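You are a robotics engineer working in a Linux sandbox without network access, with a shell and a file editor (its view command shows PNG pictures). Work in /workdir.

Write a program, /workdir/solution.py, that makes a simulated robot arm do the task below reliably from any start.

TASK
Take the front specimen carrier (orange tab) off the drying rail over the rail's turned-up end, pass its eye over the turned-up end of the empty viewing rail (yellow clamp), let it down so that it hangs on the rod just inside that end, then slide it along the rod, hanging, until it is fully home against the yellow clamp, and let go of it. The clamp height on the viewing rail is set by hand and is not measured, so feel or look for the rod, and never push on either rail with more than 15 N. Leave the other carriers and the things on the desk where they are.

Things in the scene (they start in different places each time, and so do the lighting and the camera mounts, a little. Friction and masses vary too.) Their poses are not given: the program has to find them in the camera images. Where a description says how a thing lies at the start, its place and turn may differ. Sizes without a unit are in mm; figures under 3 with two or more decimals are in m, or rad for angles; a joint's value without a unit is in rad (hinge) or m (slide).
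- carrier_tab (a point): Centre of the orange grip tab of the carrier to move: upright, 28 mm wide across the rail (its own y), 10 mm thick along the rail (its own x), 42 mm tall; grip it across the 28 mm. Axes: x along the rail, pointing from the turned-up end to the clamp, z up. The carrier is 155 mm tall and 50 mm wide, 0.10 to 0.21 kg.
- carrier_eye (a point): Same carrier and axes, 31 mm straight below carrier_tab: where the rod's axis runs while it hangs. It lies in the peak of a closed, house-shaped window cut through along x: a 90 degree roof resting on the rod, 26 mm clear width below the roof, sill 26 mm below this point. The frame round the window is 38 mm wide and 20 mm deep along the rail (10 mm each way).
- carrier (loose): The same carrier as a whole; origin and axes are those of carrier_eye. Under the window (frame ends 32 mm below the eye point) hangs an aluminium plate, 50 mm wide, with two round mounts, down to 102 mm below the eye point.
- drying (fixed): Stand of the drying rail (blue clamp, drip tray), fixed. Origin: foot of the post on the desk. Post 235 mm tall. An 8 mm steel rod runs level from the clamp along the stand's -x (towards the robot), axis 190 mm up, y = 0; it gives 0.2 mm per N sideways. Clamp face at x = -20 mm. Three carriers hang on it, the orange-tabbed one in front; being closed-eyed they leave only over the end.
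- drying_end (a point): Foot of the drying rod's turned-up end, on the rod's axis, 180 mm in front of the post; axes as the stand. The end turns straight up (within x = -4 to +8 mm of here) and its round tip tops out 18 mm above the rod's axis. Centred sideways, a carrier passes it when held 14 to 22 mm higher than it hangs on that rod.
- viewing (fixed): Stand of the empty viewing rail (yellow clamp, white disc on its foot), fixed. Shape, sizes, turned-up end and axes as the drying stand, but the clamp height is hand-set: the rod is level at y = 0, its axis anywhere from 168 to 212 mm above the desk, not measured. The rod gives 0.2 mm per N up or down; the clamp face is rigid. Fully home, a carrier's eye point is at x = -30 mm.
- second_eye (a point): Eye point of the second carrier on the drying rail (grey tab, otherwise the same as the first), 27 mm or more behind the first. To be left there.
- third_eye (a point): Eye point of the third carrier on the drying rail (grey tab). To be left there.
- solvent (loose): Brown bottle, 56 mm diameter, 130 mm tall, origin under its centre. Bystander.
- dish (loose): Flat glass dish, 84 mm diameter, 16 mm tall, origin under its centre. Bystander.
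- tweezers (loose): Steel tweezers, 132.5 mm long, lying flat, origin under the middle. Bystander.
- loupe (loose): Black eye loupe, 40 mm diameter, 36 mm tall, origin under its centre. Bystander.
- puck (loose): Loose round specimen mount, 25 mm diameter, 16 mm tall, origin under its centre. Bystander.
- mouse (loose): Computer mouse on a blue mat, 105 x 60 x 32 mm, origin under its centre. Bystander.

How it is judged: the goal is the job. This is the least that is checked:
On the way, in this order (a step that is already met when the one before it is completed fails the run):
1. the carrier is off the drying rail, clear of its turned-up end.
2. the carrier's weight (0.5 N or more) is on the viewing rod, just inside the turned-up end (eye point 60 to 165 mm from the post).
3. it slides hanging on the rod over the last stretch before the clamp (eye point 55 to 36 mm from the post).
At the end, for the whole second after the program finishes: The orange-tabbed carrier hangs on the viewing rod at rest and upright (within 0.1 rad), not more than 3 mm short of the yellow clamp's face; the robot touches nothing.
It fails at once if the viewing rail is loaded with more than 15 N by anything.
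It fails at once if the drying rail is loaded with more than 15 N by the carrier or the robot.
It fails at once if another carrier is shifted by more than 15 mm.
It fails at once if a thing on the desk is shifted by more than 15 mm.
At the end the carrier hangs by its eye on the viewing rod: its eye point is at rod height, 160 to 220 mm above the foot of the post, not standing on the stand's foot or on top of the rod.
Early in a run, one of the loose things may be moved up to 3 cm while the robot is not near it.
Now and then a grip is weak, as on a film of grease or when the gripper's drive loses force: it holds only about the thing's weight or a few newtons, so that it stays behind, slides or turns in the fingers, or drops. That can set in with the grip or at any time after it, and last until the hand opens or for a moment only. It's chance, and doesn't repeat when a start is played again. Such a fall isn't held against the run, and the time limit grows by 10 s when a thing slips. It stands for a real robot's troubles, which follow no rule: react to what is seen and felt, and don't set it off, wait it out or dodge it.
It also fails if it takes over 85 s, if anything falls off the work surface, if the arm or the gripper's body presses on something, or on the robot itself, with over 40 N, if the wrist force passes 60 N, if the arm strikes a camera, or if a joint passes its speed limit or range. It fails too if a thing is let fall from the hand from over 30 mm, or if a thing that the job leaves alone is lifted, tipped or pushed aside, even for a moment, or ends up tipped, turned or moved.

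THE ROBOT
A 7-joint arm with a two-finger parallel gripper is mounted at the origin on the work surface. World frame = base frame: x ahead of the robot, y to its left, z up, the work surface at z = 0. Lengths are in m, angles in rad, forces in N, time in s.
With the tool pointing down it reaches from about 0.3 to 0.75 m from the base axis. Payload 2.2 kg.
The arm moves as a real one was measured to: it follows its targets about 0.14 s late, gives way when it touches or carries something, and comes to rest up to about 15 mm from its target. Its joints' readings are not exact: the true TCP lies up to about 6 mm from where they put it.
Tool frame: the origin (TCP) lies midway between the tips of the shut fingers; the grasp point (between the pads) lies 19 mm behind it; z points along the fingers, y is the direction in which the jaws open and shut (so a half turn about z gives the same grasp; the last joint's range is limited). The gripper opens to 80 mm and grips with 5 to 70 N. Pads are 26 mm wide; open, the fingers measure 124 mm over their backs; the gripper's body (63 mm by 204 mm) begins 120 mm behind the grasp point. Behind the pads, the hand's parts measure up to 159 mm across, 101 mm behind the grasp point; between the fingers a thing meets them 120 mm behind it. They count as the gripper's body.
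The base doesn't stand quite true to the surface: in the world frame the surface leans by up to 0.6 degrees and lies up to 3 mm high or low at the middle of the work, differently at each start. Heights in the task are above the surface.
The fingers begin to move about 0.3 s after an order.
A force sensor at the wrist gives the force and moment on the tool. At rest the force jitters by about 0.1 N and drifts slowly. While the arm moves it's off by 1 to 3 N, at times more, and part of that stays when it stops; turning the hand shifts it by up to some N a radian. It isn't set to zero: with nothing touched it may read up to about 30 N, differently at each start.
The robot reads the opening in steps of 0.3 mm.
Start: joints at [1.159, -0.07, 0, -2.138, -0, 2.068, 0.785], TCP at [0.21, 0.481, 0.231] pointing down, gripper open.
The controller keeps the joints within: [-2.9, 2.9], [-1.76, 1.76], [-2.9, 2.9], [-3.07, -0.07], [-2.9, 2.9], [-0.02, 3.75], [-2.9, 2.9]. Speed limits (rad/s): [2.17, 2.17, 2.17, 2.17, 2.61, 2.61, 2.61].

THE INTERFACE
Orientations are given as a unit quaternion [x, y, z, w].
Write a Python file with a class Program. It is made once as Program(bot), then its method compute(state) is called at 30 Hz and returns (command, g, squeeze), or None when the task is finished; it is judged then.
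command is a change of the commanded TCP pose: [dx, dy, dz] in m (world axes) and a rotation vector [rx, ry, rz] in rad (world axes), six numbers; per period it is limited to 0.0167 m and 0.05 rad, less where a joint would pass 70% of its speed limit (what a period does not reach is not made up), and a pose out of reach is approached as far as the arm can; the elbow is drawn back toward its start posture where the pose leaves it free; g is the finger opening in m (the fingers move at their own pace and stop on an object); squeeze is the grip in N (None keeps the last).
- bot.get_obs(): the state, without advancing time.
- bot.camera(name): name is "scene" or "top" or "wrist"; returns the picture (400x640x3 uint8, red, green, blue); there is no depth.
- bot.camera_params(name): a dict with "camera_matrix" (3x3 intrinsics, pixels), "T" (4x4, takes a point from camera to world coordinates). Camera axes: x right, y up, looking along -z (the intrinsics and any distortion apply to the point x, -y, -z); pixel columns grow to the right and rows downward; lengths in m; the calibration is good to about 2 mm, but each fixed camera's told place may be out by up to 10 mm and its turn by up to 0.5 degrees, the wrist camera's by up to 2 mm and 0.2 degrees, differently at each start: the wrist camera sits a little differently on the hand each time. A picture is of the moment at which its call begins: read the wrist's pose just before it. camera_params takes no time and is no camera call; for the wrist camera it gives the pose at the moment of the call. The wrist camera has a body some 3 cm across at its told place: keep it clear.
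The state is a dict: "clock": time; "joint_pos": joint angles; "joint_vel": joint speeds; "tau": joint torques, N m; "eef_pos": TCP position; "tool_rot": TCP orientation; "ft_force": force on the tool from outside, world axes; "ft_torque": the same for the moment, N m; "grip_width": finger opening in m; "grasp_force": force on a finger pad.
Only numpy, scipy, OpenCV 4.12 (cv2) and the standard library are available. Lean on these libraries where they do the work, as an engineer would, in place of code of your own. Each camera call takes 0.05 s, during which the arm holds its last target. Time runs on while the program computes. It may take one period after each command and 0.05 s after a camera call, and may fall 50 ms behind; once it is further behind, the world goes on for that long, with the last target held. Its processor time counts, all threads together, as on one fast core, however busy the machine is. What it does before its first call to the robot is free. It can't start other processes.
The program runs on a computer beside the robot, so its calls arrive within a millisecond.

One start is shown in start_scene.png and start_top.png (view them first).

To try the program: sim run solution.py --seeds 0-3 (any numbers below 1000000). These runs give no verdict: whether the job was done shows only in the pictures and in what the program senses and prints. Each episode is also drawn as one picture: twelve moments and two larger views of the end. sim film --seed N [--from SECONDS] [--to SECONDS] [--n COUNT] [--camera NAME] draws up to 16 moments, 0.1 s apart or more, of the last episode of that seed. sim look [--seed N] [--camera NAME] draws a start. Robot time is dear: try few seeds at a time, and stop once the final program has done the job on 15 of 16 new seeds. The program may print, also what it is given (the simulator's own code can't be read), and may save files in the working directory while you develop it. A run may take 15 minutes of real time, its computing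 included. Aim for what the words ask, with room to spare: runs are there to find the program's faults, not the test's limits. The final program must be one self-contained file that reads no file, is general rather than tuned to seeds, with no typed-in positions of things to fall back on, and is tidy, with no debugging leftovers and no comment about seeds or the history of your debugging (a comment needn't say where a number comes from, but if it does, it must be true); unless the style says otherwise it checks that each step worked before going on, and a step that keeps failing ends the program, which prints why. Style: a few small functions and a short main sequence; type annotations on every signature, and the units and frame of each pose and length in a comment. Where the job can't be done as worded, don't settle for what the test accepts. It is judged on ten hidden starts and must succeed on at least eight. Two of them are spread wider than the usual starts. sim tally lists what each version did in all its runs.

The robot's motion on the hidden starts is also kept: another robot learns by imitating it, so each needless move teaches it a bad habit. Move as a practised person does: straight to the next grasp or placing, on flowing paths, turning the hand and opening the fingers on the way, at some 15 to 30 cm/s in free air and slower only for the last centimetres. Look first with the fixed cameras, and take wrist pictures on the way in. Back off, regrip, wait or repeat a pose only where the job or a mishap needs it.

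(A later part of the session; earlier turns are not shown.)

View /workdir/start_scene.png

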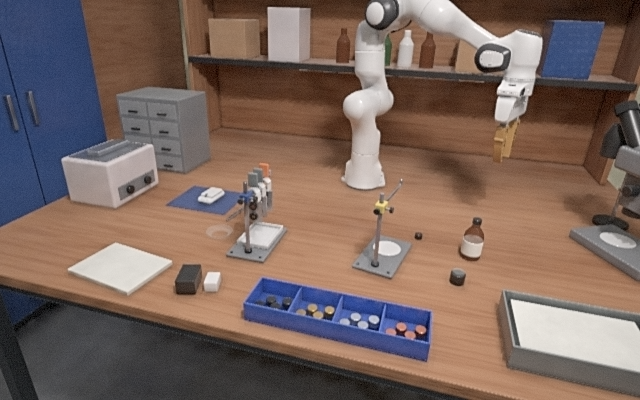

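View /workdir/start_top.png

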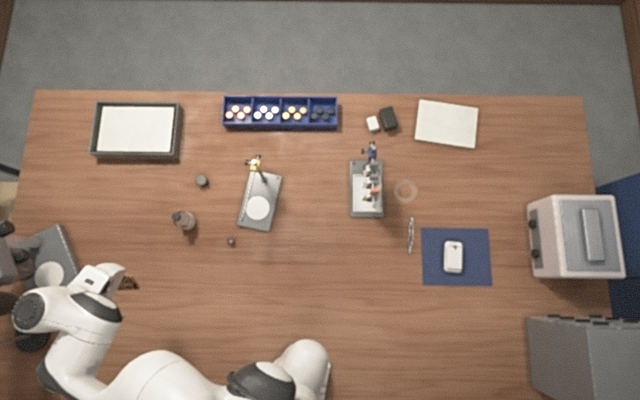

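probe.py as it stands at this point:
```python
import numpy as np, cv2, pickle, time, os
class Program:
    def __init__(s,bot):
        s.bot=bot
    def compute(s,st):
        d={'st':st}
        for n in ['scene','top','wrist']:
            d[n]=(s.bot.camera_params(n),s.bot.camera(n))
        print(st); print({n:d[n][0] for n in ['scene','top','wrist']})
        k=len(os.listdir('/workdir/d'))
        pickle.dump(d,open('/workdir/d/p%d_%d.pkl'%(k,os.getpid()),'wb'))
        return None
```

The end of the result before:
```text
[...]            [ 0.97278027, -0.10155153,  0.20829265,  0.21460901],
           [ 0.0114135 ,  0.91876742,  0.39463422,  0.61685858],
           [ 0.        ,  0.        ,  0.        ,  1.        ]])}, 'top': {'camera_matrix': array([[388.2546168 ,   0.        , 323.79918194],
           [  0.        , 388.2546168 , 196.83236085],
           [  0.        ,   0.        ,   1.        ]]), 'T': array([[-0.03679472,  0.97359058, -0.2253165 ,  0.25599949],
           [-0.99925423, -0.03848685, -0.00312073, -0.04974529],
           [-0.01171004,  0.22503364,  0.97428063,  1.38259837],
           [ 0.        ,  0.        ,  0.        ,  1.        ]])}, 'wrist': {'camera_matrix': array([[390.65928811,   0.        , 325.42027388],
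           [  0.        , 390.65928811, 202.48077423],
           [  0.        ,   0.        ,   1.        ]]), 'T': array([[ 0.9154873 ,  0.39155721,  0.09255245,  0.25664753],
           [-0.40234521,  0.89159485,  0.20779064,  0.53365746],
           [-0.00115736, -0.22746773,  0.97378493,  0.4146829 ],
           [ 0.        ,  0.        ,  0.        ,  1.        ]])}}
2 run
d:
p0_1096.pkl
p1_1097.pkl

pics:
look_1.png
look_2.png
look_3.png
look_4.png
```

```bash
cd /workdir; python3 -c "
import cv2,pickle,numpy as np,glob
for i in range(1,5): print(cv2.imread(f'pics/look_{i}.png').shape)
r=[]
for f in sorted(glob.glob('d/p*.pkl')):
    d=pickle.load(open(f,'rb'))
    r.append(np.hstack([d[n][1] for n in ['scene','top','wrist']]))
cv2.imwrite('a.png',np.vstack(r)[...,::-1])
d=pickle.load(open('d/p0_1096.pkl','rb'))
a=cv2.resize(d['scene'][1][140:300,200:440],None,fx=4,fy=4,interpolation=cv2.INTER_CUBIC)
b=cv2.resize(d['top'][1][110:270,200:440],None,fx=4,fy=4,interpolation=cv2.INTER_CUBIC)
cv2.imwrite('b.png',np.vstack([a,b])[...,::-1])
"
```

View /workdir/a.png

View /workdir/b.png

```text
(400, 640, 3)
(400, 640, 3)
(400, 640, 3)
(400, 640, 3)
```

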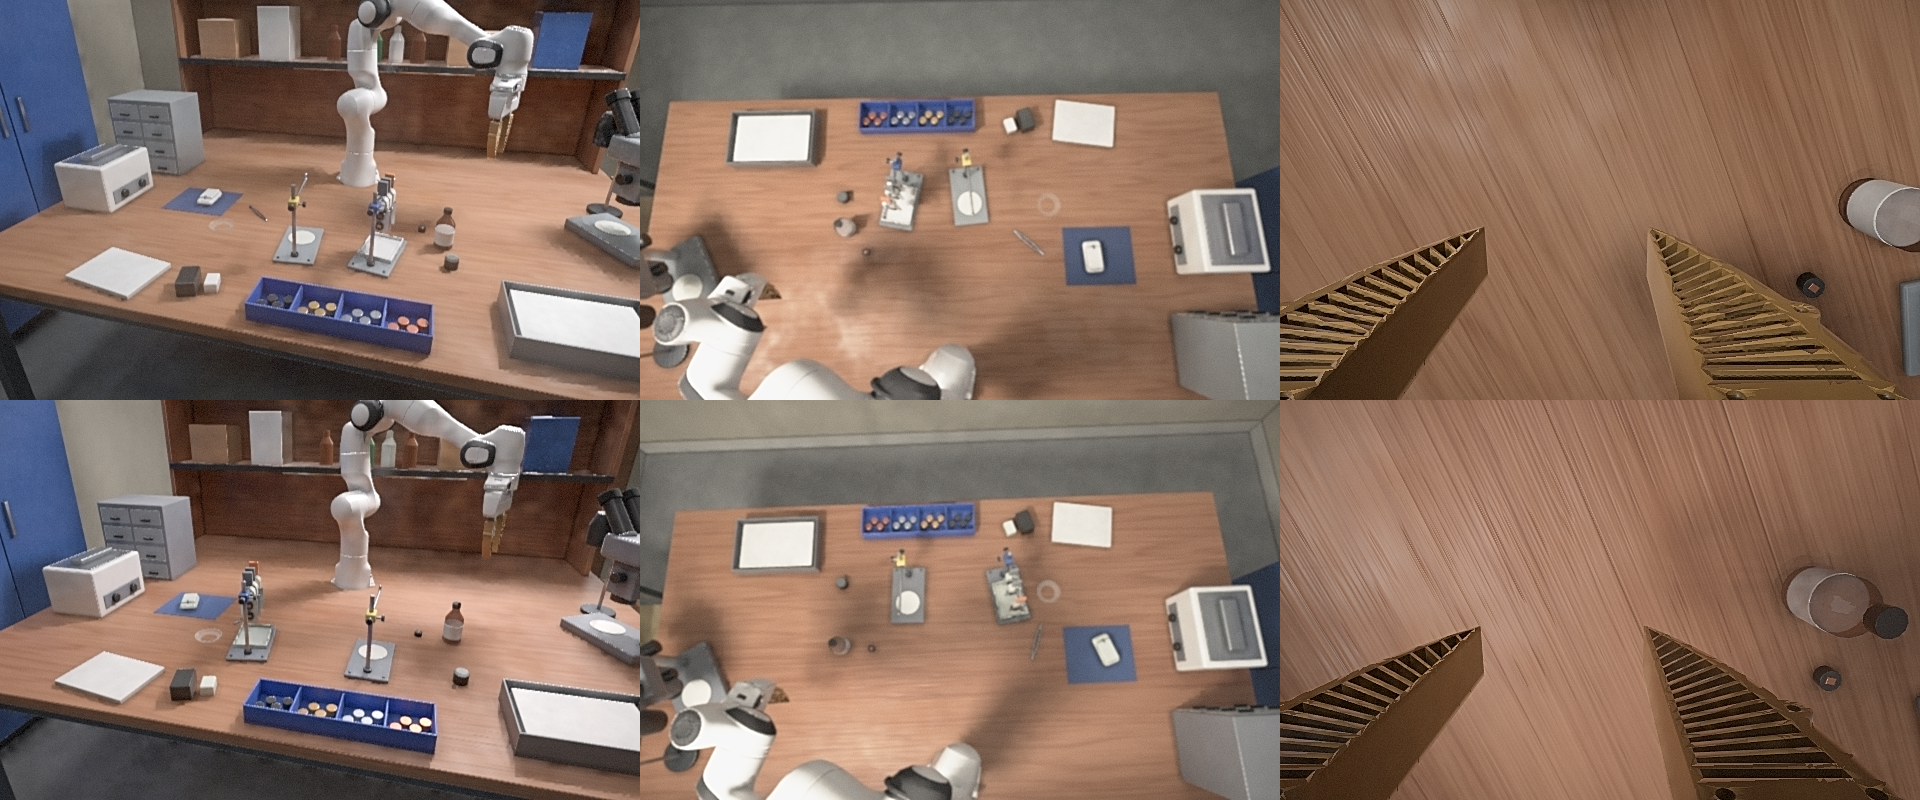

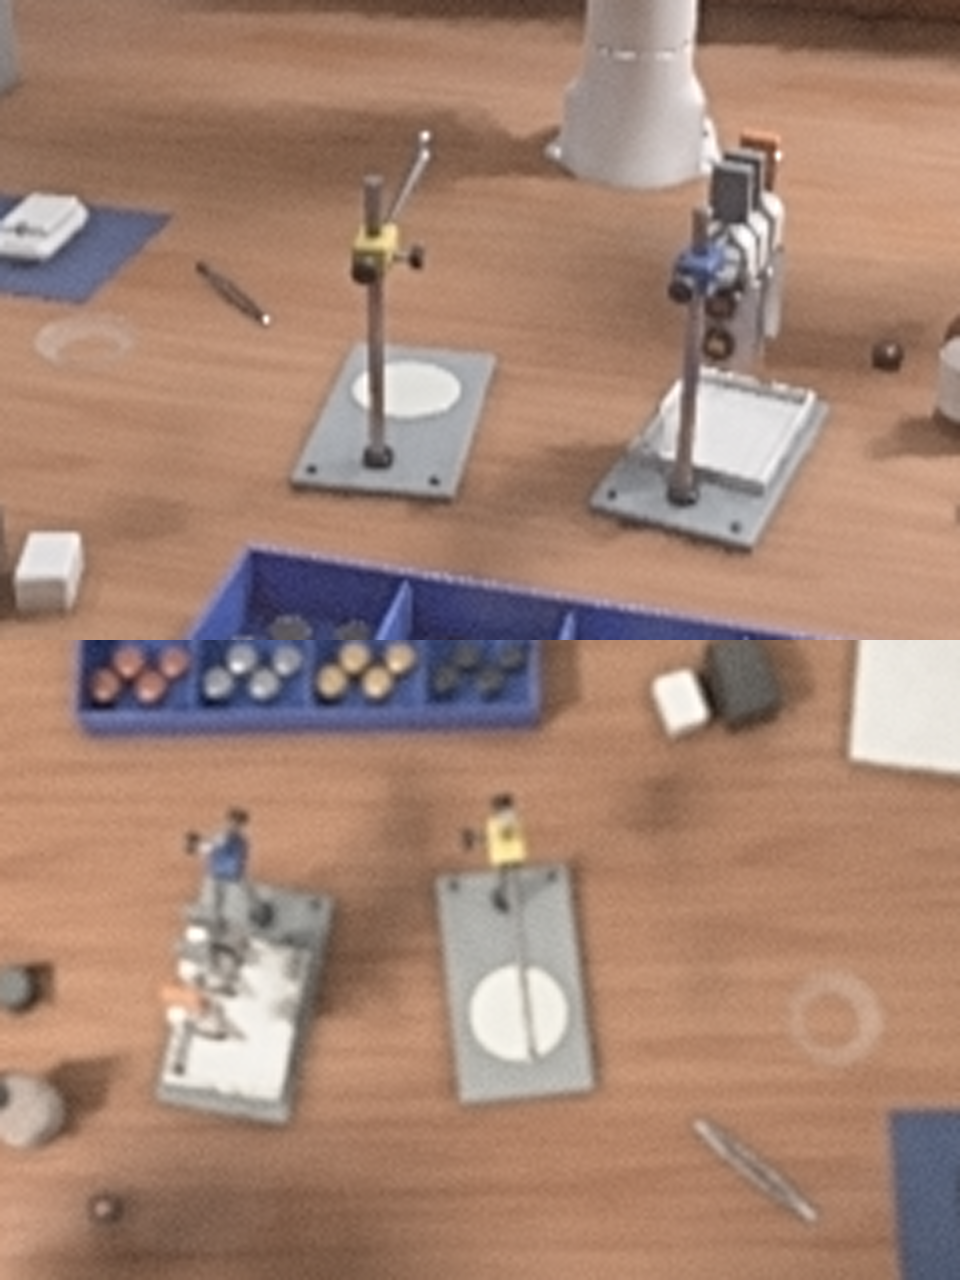

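```bash
cd /workdir; sed -i '/print(st)/d; s/p%d_%d.pkl/p%02d_%d.pkl/' probe.py; mv d/p0_1096.pkl d/p00_0.pkl;mv d/p1_1097.pkl d/p01_0.pkl; sim run probe.py --seeds 2-15 | grep -c ran; ls d; python3 -c "
import cv2,pickle,numpy as np,glob
r=[]
for f in sorted(glob.glob('d/p*.pkl')):
    d=pickle.load(open(f,'rb'))
    r.append(np.vstack([cv2.resize(x,None,fx=1.6,fy=1.6,interpolation=cv2.INTER_CUBIC) for x in [d['scene'][1][140:300,190:490],d['top'][1][110:260,170:470]]]))
cv2.imwrite('a.png',np.vstack([np.hstack(r[i:i+4]) for i in range(0,16,4)])[...,::-1])
"
```

View /workdir/a.png

```text
14
p00_0.pkl
p01_0.pkl
p02_1340.pkl
p03_1344.pkl
p04_1342.pkl
p05_1345.pkl
p06_1872.pkl
p07_1876.pkl
p08_1875.pkl
p09_1881.pkl
p10_2360.pkl
p11_2458.pkl
p12_2455.pkl
p13_2461.pkl
p14_2891.pkl
p15_2902.pkl
```

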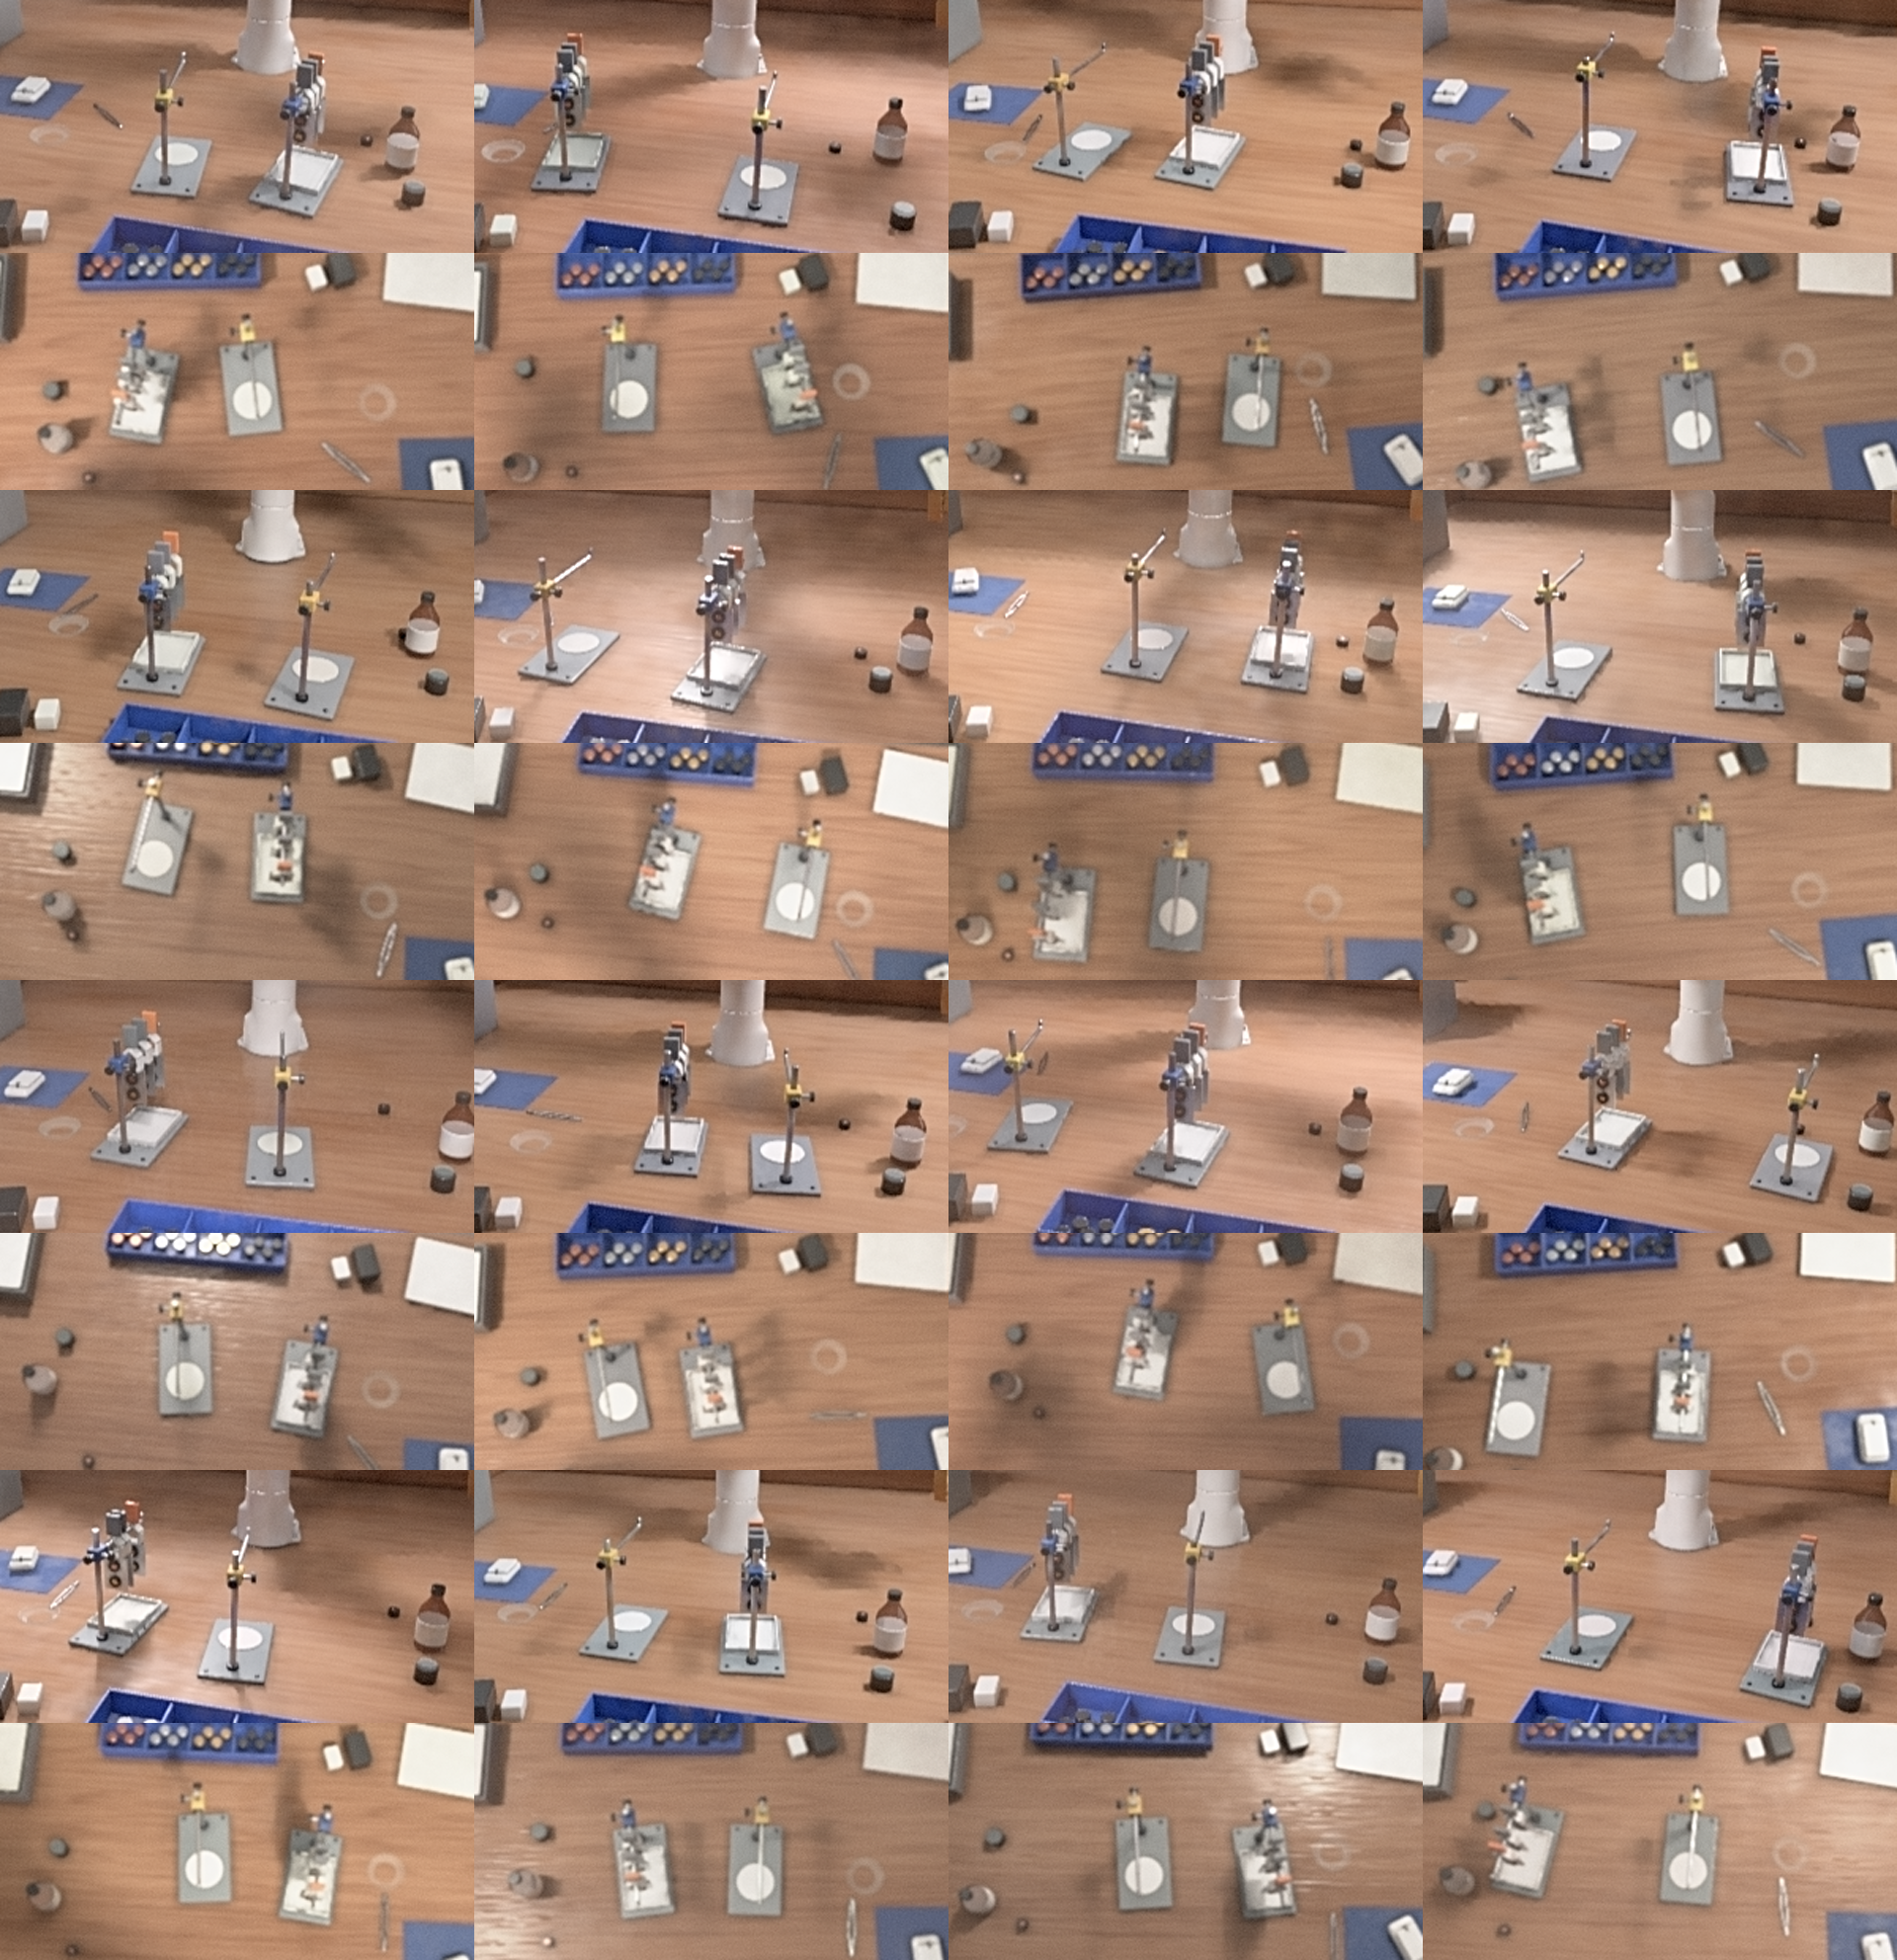

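```bash
cd /workdir; cat > u.py <<'E'
import numpy as np, cv2, pickle, glob
from scipy.spatial.transform import Rotation as R
np.set_printoptions(precision=4,suppress=True,linewidth=170)
def ray(p,uv):
    K,T=p['camera_matrix'],p['T']
    d=np.linalg.solve(K,[uv[0],uv[1],1])*[1,-1,-1]
    d=T[:3,:3]@d
    return T[:3,3],d/np.linalg.norm(d)
def tri(obs):
    A=np.zeros((3,3));b=np.zeros(3)
    for p,uv in obs:
        o,d=ray(p,uv);M=np.eye(3)-np.outer(d,d);A+=M;b+=M@o
    return np.linalg.solve(A,b)
def onz(p,uv,z):
    o,d=ray(p,uv);return o+d*(z-o[2])/d[2]
def proj(p,X):
    K,T=p['camera_matrix'],p['T']
    c=(np.atleast_2d(X)-T[:3,3])@T[:3,:3]*[1,-1,-1]
    u=c@K.T;return u[:,:2]/u[:,2:]
E
python3 -c "
from u import *
d=pickle.load(open('d/p00_0.pkl','rb'))
def t(s,tp): return tri([(d['scene'][0],(200+s[0]/4-.4,140+s[1]/4-.4)),(d['top'][0],(200+tp[0]/4-.4,110+(tp[1]-640)/4-.4))])
print('yel',t((376,243),(505,840)),'blue',t((700,265),(228,855)),'tab',t((760,137),(182,995)),'disc',t((406,390),(518,1013)),'tip',t((425,137),(535,1055)))
print(t((293,483),(568,868)),t((455,495),(437,876)),t((495,355),(461,1102)),t((355,345),(594,1090)))
"
```

```text
yel [ 0.6565 -0.0758  0.2028] blue [0.6476 0.1411 0.2114] tab [0.5257 0.1646 0.2583] disc [ 0.5542 -0.0839  0.0314] tip [ 0.4818 -0.0922  0.2137]
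[ 0.6884 -0.1309  0.0214] [ 0.6823 -0.0129  0.0287] [ 0.4769 -0.0318  0.0299] [ 0.4849 -0.148   0.0257]
```

```bash
cd /workdir; cat > survey.py <<'E'
import numpy as np, cv2, pickle
from scipy.spatial.transform import Rotation as R
def down(yaw,pitch=0): return R.from_euler('z',yaw)*R.from_euler('y',pitch)*R.from_euler('x',np.pi)
class Program:
    def __init__(s,bot):
        s.bot=bot; s.g=s.main(); s.log=[]; s.pics=[]; s.w=0.05
    def compute(s,st):
        s.st=st
        try: return next(s.g)
        except StopIteration:
            pickle.dump((s.log,s.pics),open('/workdir/d/survey.pkl','wb')); return None
    def snap(s,tag):
        st=s.bot.get_obs(); p=s.bot.camera_params('wrist'); s.pics.append((tag,st,p,s.bot.camera('wrist')))
    def go(s,p,r,T,hold=0.8,every=0):
        p0,r0=s.p.copy(),s.r; rv=(r*r0.inv()).as_rotvec(); n=int(T*30)
        for i in range(1,n+int(hold*30)+1):
            u=min(i/n,1); u=u**3*(10-15*u+6*u*u)
            pn=p0+u*(np.array(p)-p0); rn=R.from_rotvec(u*rv)*r0
            c=np.r_[pn-s.p,(rn*s.r.inv()).as_rotvec()]; s.p,s.r=pn,rn
            s.log.append((s.st,s.p,s.r.as_quat()))
            if every and i%every==0 and i<n: s.snap('mv')
            yield c,s.w,20
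        s.snap('rest')
    def main(s):
        s.p=s.st['eef_pos'].copy(); s.r=R.from_quat(s.st['tool_rot'])
        yd,yv=-0.19,0.09
        yield from s.go([.50,.165,.32],down(yd),2.2,every=10)
        yield from s.go([.52,.165,.27],down(yd),0.8)
        yield from s.go([.43,.18,.24],down(yd),1.)
        yield from s.go([.47,.06,.26],down(yd),1.)
        yield from s.go([.56,.03,.26],down(0),1.)
        yield from s.go([.44,-.095,.24],down(yv),1.5,every=8)
        yield from s.go([.56,-.085,.27],down(yv),1.)
        yield from s.go([.56,-.2,.27],down(yv),1.)
        s.w=0.0
        yield from s.go([.40,-.05,.27],down(yv,-0.6),1.5)
        yield from s.go([.40,.16,.27],down(yd,-0.6),1.5)
E
sim run survey.py --seeds 0; python3 -c "
from u import *
log,pics=pickle.load(open('d/survey.pkl','rb'))
for t,st,p,im in pics: print(t,st['clock'],st['eef_pos'],st['ft_force'])
r=[p[3] for p in pics if p[0]=='rest']+[pics[4][3],pics[12][3]]
cv2.imwrite('a.png',np.vstack([np.hstack(r[i:i+3]) for i in range(0,12,3)])[...,::-1])
for st,p,q in log[::6]: print('%.2f'%st['clock'],p,(st['eef_pos']-p)*1000,(R.from_quat(st['tool_rot'])*R.from_quat(q).inv()).as_rotvec(),st['ft_force'].round(1))
"
```

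View /workdir/a.png

```text
seed 0: ran (22.85 s)
  peaks (forces smoothed over 0.04 s; joint_speed as a share of its limit): {'wrist_N': 1.48, 'joint_speed': 0.68}
seed 0 drawn, picture: /workdir/pics/film_17_0.png
1 run
mv 0.3 [0.212  0.4805 0.2309] [ 1.5618  4.1613 -7.104 ]
mv 0.6833 [0.2364 0.4651 0.2318] [ 0.5106  5.6702 -7.5555]
mv 1.0667 [0.2971 0.4033 0.2502] [ 1.656   6.057  -7.4594]
mv 1.45 [0.3751 0.3113 0.2735] [ 2.2245  3.5033 -7.6806]
mv 1.8333 [0.4406 0.2265 0.2986] [ 2.6337  4.0275 -7.2741]
mv 2.2167 [0.4835 0.1764 0.314 ] [ 2.2275  3.1083 -7.1897]
rest 3.3 [0.4979 0.1627 0.3164] [ 3.0229  3.7003 -7.4495]
rest 4.95 [0.5199 0.1626 0.2671] [ 2.8816  3.6664 -7.4146]
rest 6.8 [0.4349 0.1782 0.2365] [ 3.0483  3.8105 -7.1428]
rest 8.65 [0.4713 0.0645 0.2532] [ 2.8682  3.4103 -7.2992]
rest 10.5 [0.5584 0.0284 0.2555] [ 2.8307  3.9331 -6.9441]
mv 10.7833 [0.5583 0.0279 0.2554] [ 2.5993  3.9032 -6.9031]
mv 11.1 [0.5557 0.0173 0.2535] [ 3.4665  3.8137 -7.2179]
mv 11.4167 [ 0.5286 -0.0135  0.2471] [ 3.3608  3.4764 -8.0721]
mv 11.7333 [ 0.4882 -0.0531  0.243 ] [ 3.583   3.2454 -6.9076]
mv 12.05 [ 0.4563 -0.0821  0.2384] [ 2.5187  3.8561 -7.7269]
rest 13.1 [ 0.4443 -0.0926  0.2364] [ 3.1687  4.0793 -7.2332]
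rest 14.95 [ 0.5582 -0.0869  0.2652] [ 2.7056  3.7206 -7.4301]
rest 16.8 [ 0.5567 -0.1996  0.2665] [ 2.9192  3.9398 -7.2453]
rest 19.15 [ 0.3983 -0.0562  0.266 ] [ 3.0219  3.8876 -6.7614]
rest 21.5 [0.3976 0.1517 0.2692] [ 2.7757  4.0364 -7.0305]
0.00 [0.2106 0.4811 0.2309] [-0.0098  0.0107 -0.003 ] [-0.  0.  0.] [ 2.3  4.3 -7.2]
0.20 [0.2135 0.4779 0.2318] [-2.7372  3.1143 -0.9007] [0.     0.     0.0132] [ 1.8  4.4 -7.3]
0.45 [0.2267 0.4635 0.2359] [-10.038   14.8843  -4.9575] [0.0004 0.0008 0.0611] [ 1.8  4.5 -7.1]
0.65 [0.2533 0.4345 0.2441] [-21.0158  33.9859 -12.7623] [-0.0025  0.0042  0.121 ] [ 1.3  6.  -7.3]
0.90 [0.292  0.3921 0.256 ] [-26.0635  44.6973 -16.1991] [-0.002   0.0111  0.1612] [ 1.4  4.8 -7.7]
1.15 [0.3389 0.341  0.2704] [-23.2473  42.1542 -14.0273] [0.0012 0.0128 0.1586] [ 4.   3.5 -7.1]
1.35 [0.3879 0.2875 0.2855] [-34.1152  50.7528 -16.912 ] [0.0057 0.0108 0.2054] [ 1.8  5.6 -8.2]
1.60 [0.4326 0.2386 0.2993] [-28.2709  35.7609 -17.7274] [0.0127 0.0087 0.1701] [ 3.4  4.7 -7.5]
1.80 [0.4677 0.2003 0.3101] [-32.2813  33.1478 -14.1772] [0.0199 0.0018 0.1579] [ 2.2  4.2 -7.5]
2.05 [0.4897 0.1762 0.3168] [-21.8002  16.3156  -6.6063] [ 0.0212 -0.0068  0.1007] [ 3.6  3.4 -7.1]
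2.30 [0.4989 0.1662 0.3197] [-9.3666  4.2906 -4.7485] [ 0.0101 -0.0087  0.0472] [ 3.1  3.8 -6.9]
2.50 [0.5   0.165 0.32 ] [-3.3444 -0.815  -4.5621] [ 0.0043 -0.0079  0.0257] [ 2.9  3.4 -7.6]
2.70 [0.5   0.165 0.32 ] [-2.1552 -1.4374 -4.2174] [ 0.0012 -0.0082  0.0204] [ 3.   3.9 -7.5]
2.90 [0.5   0.165 0.32 ] [-2.3156 -1.3502 -3.8867] [-0.0009 -0.009   0.0201] [ 3.   3.6 -7.3]
3.10 [0.5   0.165 0.32 ] [-2.2114 -1.8811 -3.656 ] [-0.0029 -0.0099  0.0191] [ 3.2  4.  -7.4]
3.30 [0.5   0.165 0.32 ] [-2.0829 -2.33   -3.5813] [-0.0048 -0.0106  0.0183] [ 3.   3.7 -7.4]
3.55 [0.503  0.165  0.3124] [-4.9757 -2.7999  3.5946] [-0.0071 -0.0105  0.0174] [ 2.7  3.7 -7.1]
3.75 [0.5116 0.165  0.2911] [-11.425   -3.4771  18.6419] [-0.011  -0.0049  0.0134] [ 2.3  3.8 -7.1]
3.95 [0.5187 0.165  0.2732] [-7.9266 -2.6285 17.8801] [-0.0139 -0.0045  0.0047] [ 2.9  3.9 -7.2]
4.15 [0.52  0.165 0.27 ] [-1.5845 -2.6242  1.3077] [-0.0199  0.0018 -0.0019] [ 3.1  3.8 -7.9]
4.35 [0.52  0.165 0.27 ] [-0.1791 -2.6416 -3.0069] [-0.0215  0.0043 -0.0035] [ 2.9  3.4 -7.2]
4.55 [0.52  0.165 0.27 ] [-0.081  -2.4923 -2.9449] [-0.0211  0.0039 -0.0037] [ 2.9  3.7 -7.2]
4.75 [0.52  0.165 0.27 ] [-0.0873 -2.4603 -2.9191] [-0.0211  0.0039 -0.0039] [ 2.8  3.4 -7.1]
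4.95 [0.52  0.165 0.27 ] [-0.0591 -2.454  -2.8906] [-0.021   0.0039 -0.0041] [ 2.9  3.7 -7.4]
5.20 [0.5122 0.1663 0.2674] [ 7.6469 -3.5319 -0.2794] [-0.021   0.0038 -0.0039] [ 2.7  3.2 -7.4]
5.40 [0.4861 0.1706 0.2587] [29.1624 -4.7188  4.0509] [-0.0218  0.0083  0.0039] [ 3.4  3.8 -7.5]
5.60 [0.4535 0.1761 0.2478] [40.0769 -3.674   3.3136] [-0.0212  0.0164  0.0161] [ 3.3  3.9 -7. ]
5.80 [0.4332 0.1795 0.2411] [28.5786 -1.4207  0.7186] [-0.0201  0.0192  0.0184] [ 2.8  3.8 -7.3]
6.00 [0.43 0.18 0.24] [ 9.9606 -0.866  -2.5983] [-0.0191  0.0157  0.0193] [ 2.8  4.3 -7.2]
6.20 [0.43 0.18 0.24] [ 4.7828 -1.8889 -3.2694] [-0.0173  0.0124  0.0195] [ 3.   3.6 -7.2]
6.40 [0.43 0.18 0.24] [ 4.8485 -1.8487 -3.4755] [-0.017   0.0118  0.0195] [ 3.1  3.7 -7.4]
6.60 [0.43 0.18 0.24] [ 4.8865 -1.8324 -3.4638] [-0.0169  0.0117  0.0195] [ 3.1  3.7 -7.2]
6.80 [0.43 0.18 0.24] [ 4.8622 -1.7593 -3.47  ] [-0.0169  0.0117  0.0195] [ 3.   3.8 -7.1]
7.05 [0.4335 0.1696 0.2417] [ 1.4172  8.5831 -5.1955] [-0.0169  0.0117  0.0194] [ 2.9  4.  -7.1]
7.25 [0.4451 0.1348 0.2475] [ -6.3494  33.9976 -10.4978] [-0.015   0.0115  0.0031] [ 2.2  5.1 -8.1]
7.45 [0.4595 0.0914 0.2548] [ -8.3064  42.8093 -14.3272] [-0.0025  0.0085 -0.0068] [ 2.6  4.9 -7.4]
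7.65 [0.4686 0.0643 0.2593] [ -4.5048  25.5989 -12.978 ] [ 0.0095  0.0052 -0.0132] [ 2.7  2.4 -7.3]
7.85 [0.47 0.06 0.26] [ 0.7122  5.9595 -8.2204] [ 0.0138  0.0019 -0.016 ] [ 3.4  2.7 -6.8]
8.05 [0.47 0.06 0.26] [ 1.385   4.318  -7.1672] [ 0.0137  0.0012 -0.0144] [ 3.   3.9 -7.4]
8.25 [0.47 0.06 0.26] [ 1.1304  5.7024 -7.0691] [ 0.0121  0.001  -0.0112] [ 2.8  3.6 -7. ]
8.45 [0.47 0.06 0.26] [ 1.179   5.2267 -6.9243] [ 0.01    0.0005 -0.0117] [ 2.7  3.7 -6.9]
8.65 [0.47 0.06 0.26] [ 1.2296  4.5348 -6.7932] [ 0.0079 -0.     -0.012 ] [ 2.9  3.4 -7.3]
8.90 [0.4778 0.0574 0.26  ] [-6.4082  6.4422 -6.6297] [ 0.0061 -0.0005 -0.0258] [ 2.7  3.8 -7.5]
9.10 [0.5039 0.0487 0.26  ] [-27.2684  11.2436  -3.2368] [ 0.0063 -0.0078 -0.0546] [ 1.8  3.9 -7.5]
9.30 [0.5365 0.0378 0.26  ] [-37.1714  12.0528   1.0207] [ 0.0018 -0.0193 -0.0648] [ 2.1  3.7 -7.3]
9.50 [0.5568 0.0311 0.26  ] [-25.8177   5.3386  -0.2055] [-0.0092 -0.0195 -0.045 ] [ 2.7  3.7 -7. ]
9.70 [0.56 0.03 0.26] [-7.3873 -0.7919 -4.4389] [-0.0154 -0.0118 -0.0171] [ 3.6  3.6 -7.5]
9.90 [0.56 0.03 0.26] [-1.8508 -2.0794 -5.7163] [-0.0178 -0.0074 -0.0096] [ 2.9  3.9 -7.2]
10.10 [0.56 0.03 0.26] [-1.6222 -1.6249 -4.6024] [-0.0178 -0.0074 -0.0083] [ 2.7  3.8 -6.9]
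10.30 [0.56 0.03 0.26] [-1.6172 -1.5611 -4.5131] [-0.0178 -0.0073 -0.0082] [ 2.8  3.7 -7. ]
10.50 [0.56 0.03 0.26] [-1.609  -1.6239 -4.5167] [-0.0177 -0.0073 -0.0082] [ 2.8  3.9 -6.9]
10.75 [0.5565 0.0263 0.2594] [ 1.8476  1.8306 -3.9551] [-0.0177 -0.0071 -0.0105] [ 2.6  4.  -6.9]
11.00 [0.5422 0.0114 0.257 ] [15.4232 11.6258 -1.9091] [-0.0179 -0.0039 -0.0166] [ 3.1  4.3 -7.3]
11.25 [ 0.5172 -0.0146  0.2529] [29.1225 19.3672 -3.006 ] [-0.0164  0.0113 -0.0226] [ 3.4  4.5 -7.1]
11.50 [ 0.4876 -0.0454  0.2479] [30.0692 20.4056 -1.9651] [-0.0059  0.0229 -0.0255] [ 2.6  3.1 -8.6]
11.70 [ 0.4614 -0.0727  0.2436] [31.2364 24.0161  0.1235] [ 0.0049  0.0228 -0.0301] [ 2.8  3.7 -6.9]
11.95 [ 0.4451 -0.0897  0.2408] [19.3074 14.5289 -1.1516] [ 0.0102  0.0214 -0.0251] [ 3.6  3.3 -7.6]
12.20 [ 0.4401 -0.0949  0.24  ] [ 8.3171  6.6056 -2.9138] [ 0.0125  0.0193 -0.0176] [ 2.7  3.6 -6.9]
12.40 [ 0.44  -0.095  0.24 ] [ 4.9669  4.3961 -3.571 ] [ 0.014   0.0176 -0.0146] [ 2.4  4.  -7.1]
12.60 [ 0.44  -0.095  0.24 ] [ 4.707   3.8714 -3.8091] [ 0.0122  0.0175 -0.0132] [ 3.3  4.1 -7.1]
12.80 [ 0.44  -0.095  0.24 ] [ 4.6161  3.468  -3.663 ] [ 0.0092  0.0177 -0.012 ] [ 3.2  4.3 -7.1]
13.00 [ 0.44  -0.095  0.24 ] [ 4.4255  2.7623 -3.5809] [ 0.0065  0.018  -0.0113] [ 3.2  3.8 -7.2]
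13.25 [ 0.4423 -0.0948  0.2406] [ 1.9174  1.8334 -4.0918] [ 0.0036  0.0183 -0.0105] [ 3.   3.9 -7.2]
13.45 [ 0.4652 -0.0929  0.2463] [-19.2559   0.257   -9.1376] [ 0.0004  0.0136 -0.0084] [ 2.2  4.2 -7.4]
13.65 [ 0.5075 -0.0894  0.2569] [-45.3998  -1.3742  -9.7852] [-0.0084 -0.0072  0.0019] [ 1.1  3.9 -7.8]
13.85 [ 0.5454 -0.0862  0.2663] [-44.3763  -1.9702  -5.0091] [-0.013  -0.0222  0.0108] [ 2.1  4.1 -6.3]
14.05 [ 0.5597 -0.085   0.2699] [-20.7942  -1.2718  -3.2683] [-0.0145 -0.0162  0.018 ] [ 3.3  4.4 -6.8]
14.25 [ 0.56  -0.085  0.27 ] [-3.6731 -1.2819 -5.5629] [-0.0157 -0.0063  0.0209] [ 3.5  3.9 -7.3]
14.45 [ 0.56  -0.085  0.27 ] [-1.8917 -1.6926 -5.4995] [-0.0158 -0.0032  0.0206] [ 2.6  3.7 -7.2]
14.65 [ 0.56  -0.085  0.27 ] [-1.776  -1.9388 -4.8142] [-0.0158 -0.0033  0.0202] [ 2.7  3.7 -7.3]
14.85 [ 0.56  -0.085  0.27 ] [-1.7918 -1.8901 -4.8159] [-0.0157 -0.0032  0.0203] [ 2.7  3.6 -7.2]
15.10 [ 0.56   -0.0872  0.27  ] [-1.7944  0.3315 -4.8204] [-0.0156 -0.0032  0.0203] [ 2.8  3.9 -7.3]
15.30 [ 0.56   -0.1091  0.27  ] [-2.1668 18.6851 -4.5429] [-0.0157 -0.0037  0.0139] [ 2.8  4.5 -7.4]
15.50 [ 0.56   -0.1497  0.27  ] [-3.7555 37.6214 -2.8368] [-0.0166 -0.0054 -0.0014] [ 3.   4.7 -6.8]
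15.70 [ 0.56  -0.186  0.27 ] [-5.839  30.7319 -1.9484] [-0.0199 -0.0053 -0.0057] [ 2.8  3.8 -6.8]
15.90 [ 0.56   -0.1997  0.27  ] [-6.6273  8.4391 -2.8902] [-0.0197 -0.0032 -0.0092] [ 3.   3.  -7.4]
16.10 [ 0.56 -0.2   0.27] [-4.9685 -2.0156 -3.9888] [-0.0196 -0.0008 -0.0099] [ 3.1  3.6 -7.2]
16.30 [ 0.56 -0.2   0.27] [-3.7825 -0.7414 -3.741 ] [-0.0194 -0.0003 -0.0072] [ 2.8  3.7 -7.2]
16.50 [ 0.56 -0.2   0.27] [-3.2925  0.4075 -3.4893] [-0.0191 -0.0005 -0.0051] [ 2.9  4.  -7.4]
16.70 [ 0.56 -0.2   0.27] [-3.2808  0.4544 -3.5265] [-0.0186 -0.0006 -0.0051] [ 2.8  4.  -7.3]
16.95 [ 0.559  -0.1991  0.27  ] [-2.3214 -0.5072 -3.5702] [-0.0182  0.0029 -0.0053] [ 2.9  3.8 -7.3]
17.15 [ 0.5478 -0.1885  0.27  ] [  9.2653 -10.2306  -3.6309] [-0.0203  0.0442 -0.0052] [ 2.5  3.7 -7. ]
17.35 [ 0.521  -0.1634  0.27  ] [ 37.2155 -27.5822  -6.2931] [-0.0204  0.1025 -0.0083] [ 4.2  3.  -7.5]
17.55 [ 0.4833 -0.1281  0.27  ] [ 57.7673 -39.1445  -5.2558] [-0.0153  0.1423 -0.0084] [ 4.1  4.  -8.1]
17.75 [ 0.4448 -0.092   0.27  ] [ 58.4303 -40.6316   1.0369] [-0.0108  0.151  -0.0081] [ 3.   3.6 -6.8]
17.95 [ 0.4156 -0.0647  0.27  ] [ 42.118  -31.2856   2.4764] [-0.01    0.1294 -0.0085] [ 2.   5.5 -5.8]
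18.15 [ 0.4018 -0.0517  0.27  ] [ 19.3272 -16.7863  -1.3394] [-0.0095  0.0841 -0.0017] [ 1.2  4.3 -7.4]
18.35 [ 0.4  -0.05  0.27] [ 2.0816 -7.2976 -4.1745] [-0.0093  0.0392  0.0015] [ 2.1  4.1 -6.9]
18.55 [ 0.4  -0.05  0.27] [-1.9703 -6.0397 -4.3148] [-0.0098  0.025   0.0001] [ 2.7  4.  -6.5]
18.75 [ 0.4  -0.05  0.27] [-1.7146 -6.1489 -4.0583] [-0.0097  0.0237 -0.0004] [ 2.8  3.9 -6.8]
18.95 [ 0.4  -0.05  0.27] [-1.6918 -6.1565 -4.0327] [-0.0097  0.0236 -0.0005] [ 2.9  3.9 -6.8]
19.15 [ 0.4  -0.05  0.27] [-1.6903 -6.1781 -4.0303] [-0.0097  0.0236 -0.0004] [ 3.   3.9 -6.8]
19.40 [ 0.4    -0.0438  0.27  ] [ -1.6416 -12.0935  -4.0181] [-0.0093  0.0236  0.0078] [ 2.6  3.3 -7. ]
19.60 [ 0.4    -0.0188  0.27  ] [ -0.32   -29.3139  -4.198 ] [-0.0085  0.0261  0.035 ] [ 2.9  3.  -7.1]
19.80 [0.4    0.0249 0.27  ] [  2.5378 -43.0446  -4.5936] [-0.0041  0.0328  0.0584] [ 2.6  3.1 -7. ]
20.00 [0.4    0.0767 0.27  ] [  2.429  -46.4271  -5.8955] [-0.0039  0.0325  0.0694] [ 3.1  3.8 -7.3]
20.20 [0.4    0.1226 0.27  ] [  1.0142 -42.042   -5.8024] [-0.0099  0.0149  0.0628] [ 2.7  3.7 -6.6]
20.40 [0.4    0.1511 0.27  ] [ -1.7564 -27.8319  -1.9186] [-0.0155 -0.0031  0.0467] [ 2.7  4.5 -6.4]
20.60 [0.4    0.1598 0.27  ] [-5.1247 -9.8279  0.7071] [-0.0172 -0.0142  0.0291] [ 3.   4.5 -6.6]
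20.80 [0.4  0.16 0.27] [-5.201  -2.8291  0.3847] [-0.0098 -0.0137  0.0183] [ 2.6  3.6 -6.5]
21.00 [0.4  0.16 0.27] [-5.2661 -2.63   -2.0106] [-0.0069 -0.0071  0.0127] [ 2.5  3.7 -6.7]
21.20 [0.4  0.16 0.27] [-4.2349 -4.8166 -1.7656] [-0.0104 -0.0056  0.0067] [ 2.7  3.9 -6.4]
21.40 [0.4  0.16 0.27] [-2.9565 -7.2593 -1.0252] [-0.014  -0.0047  0.0012] [ 2.9  4.1 -6.6]
```

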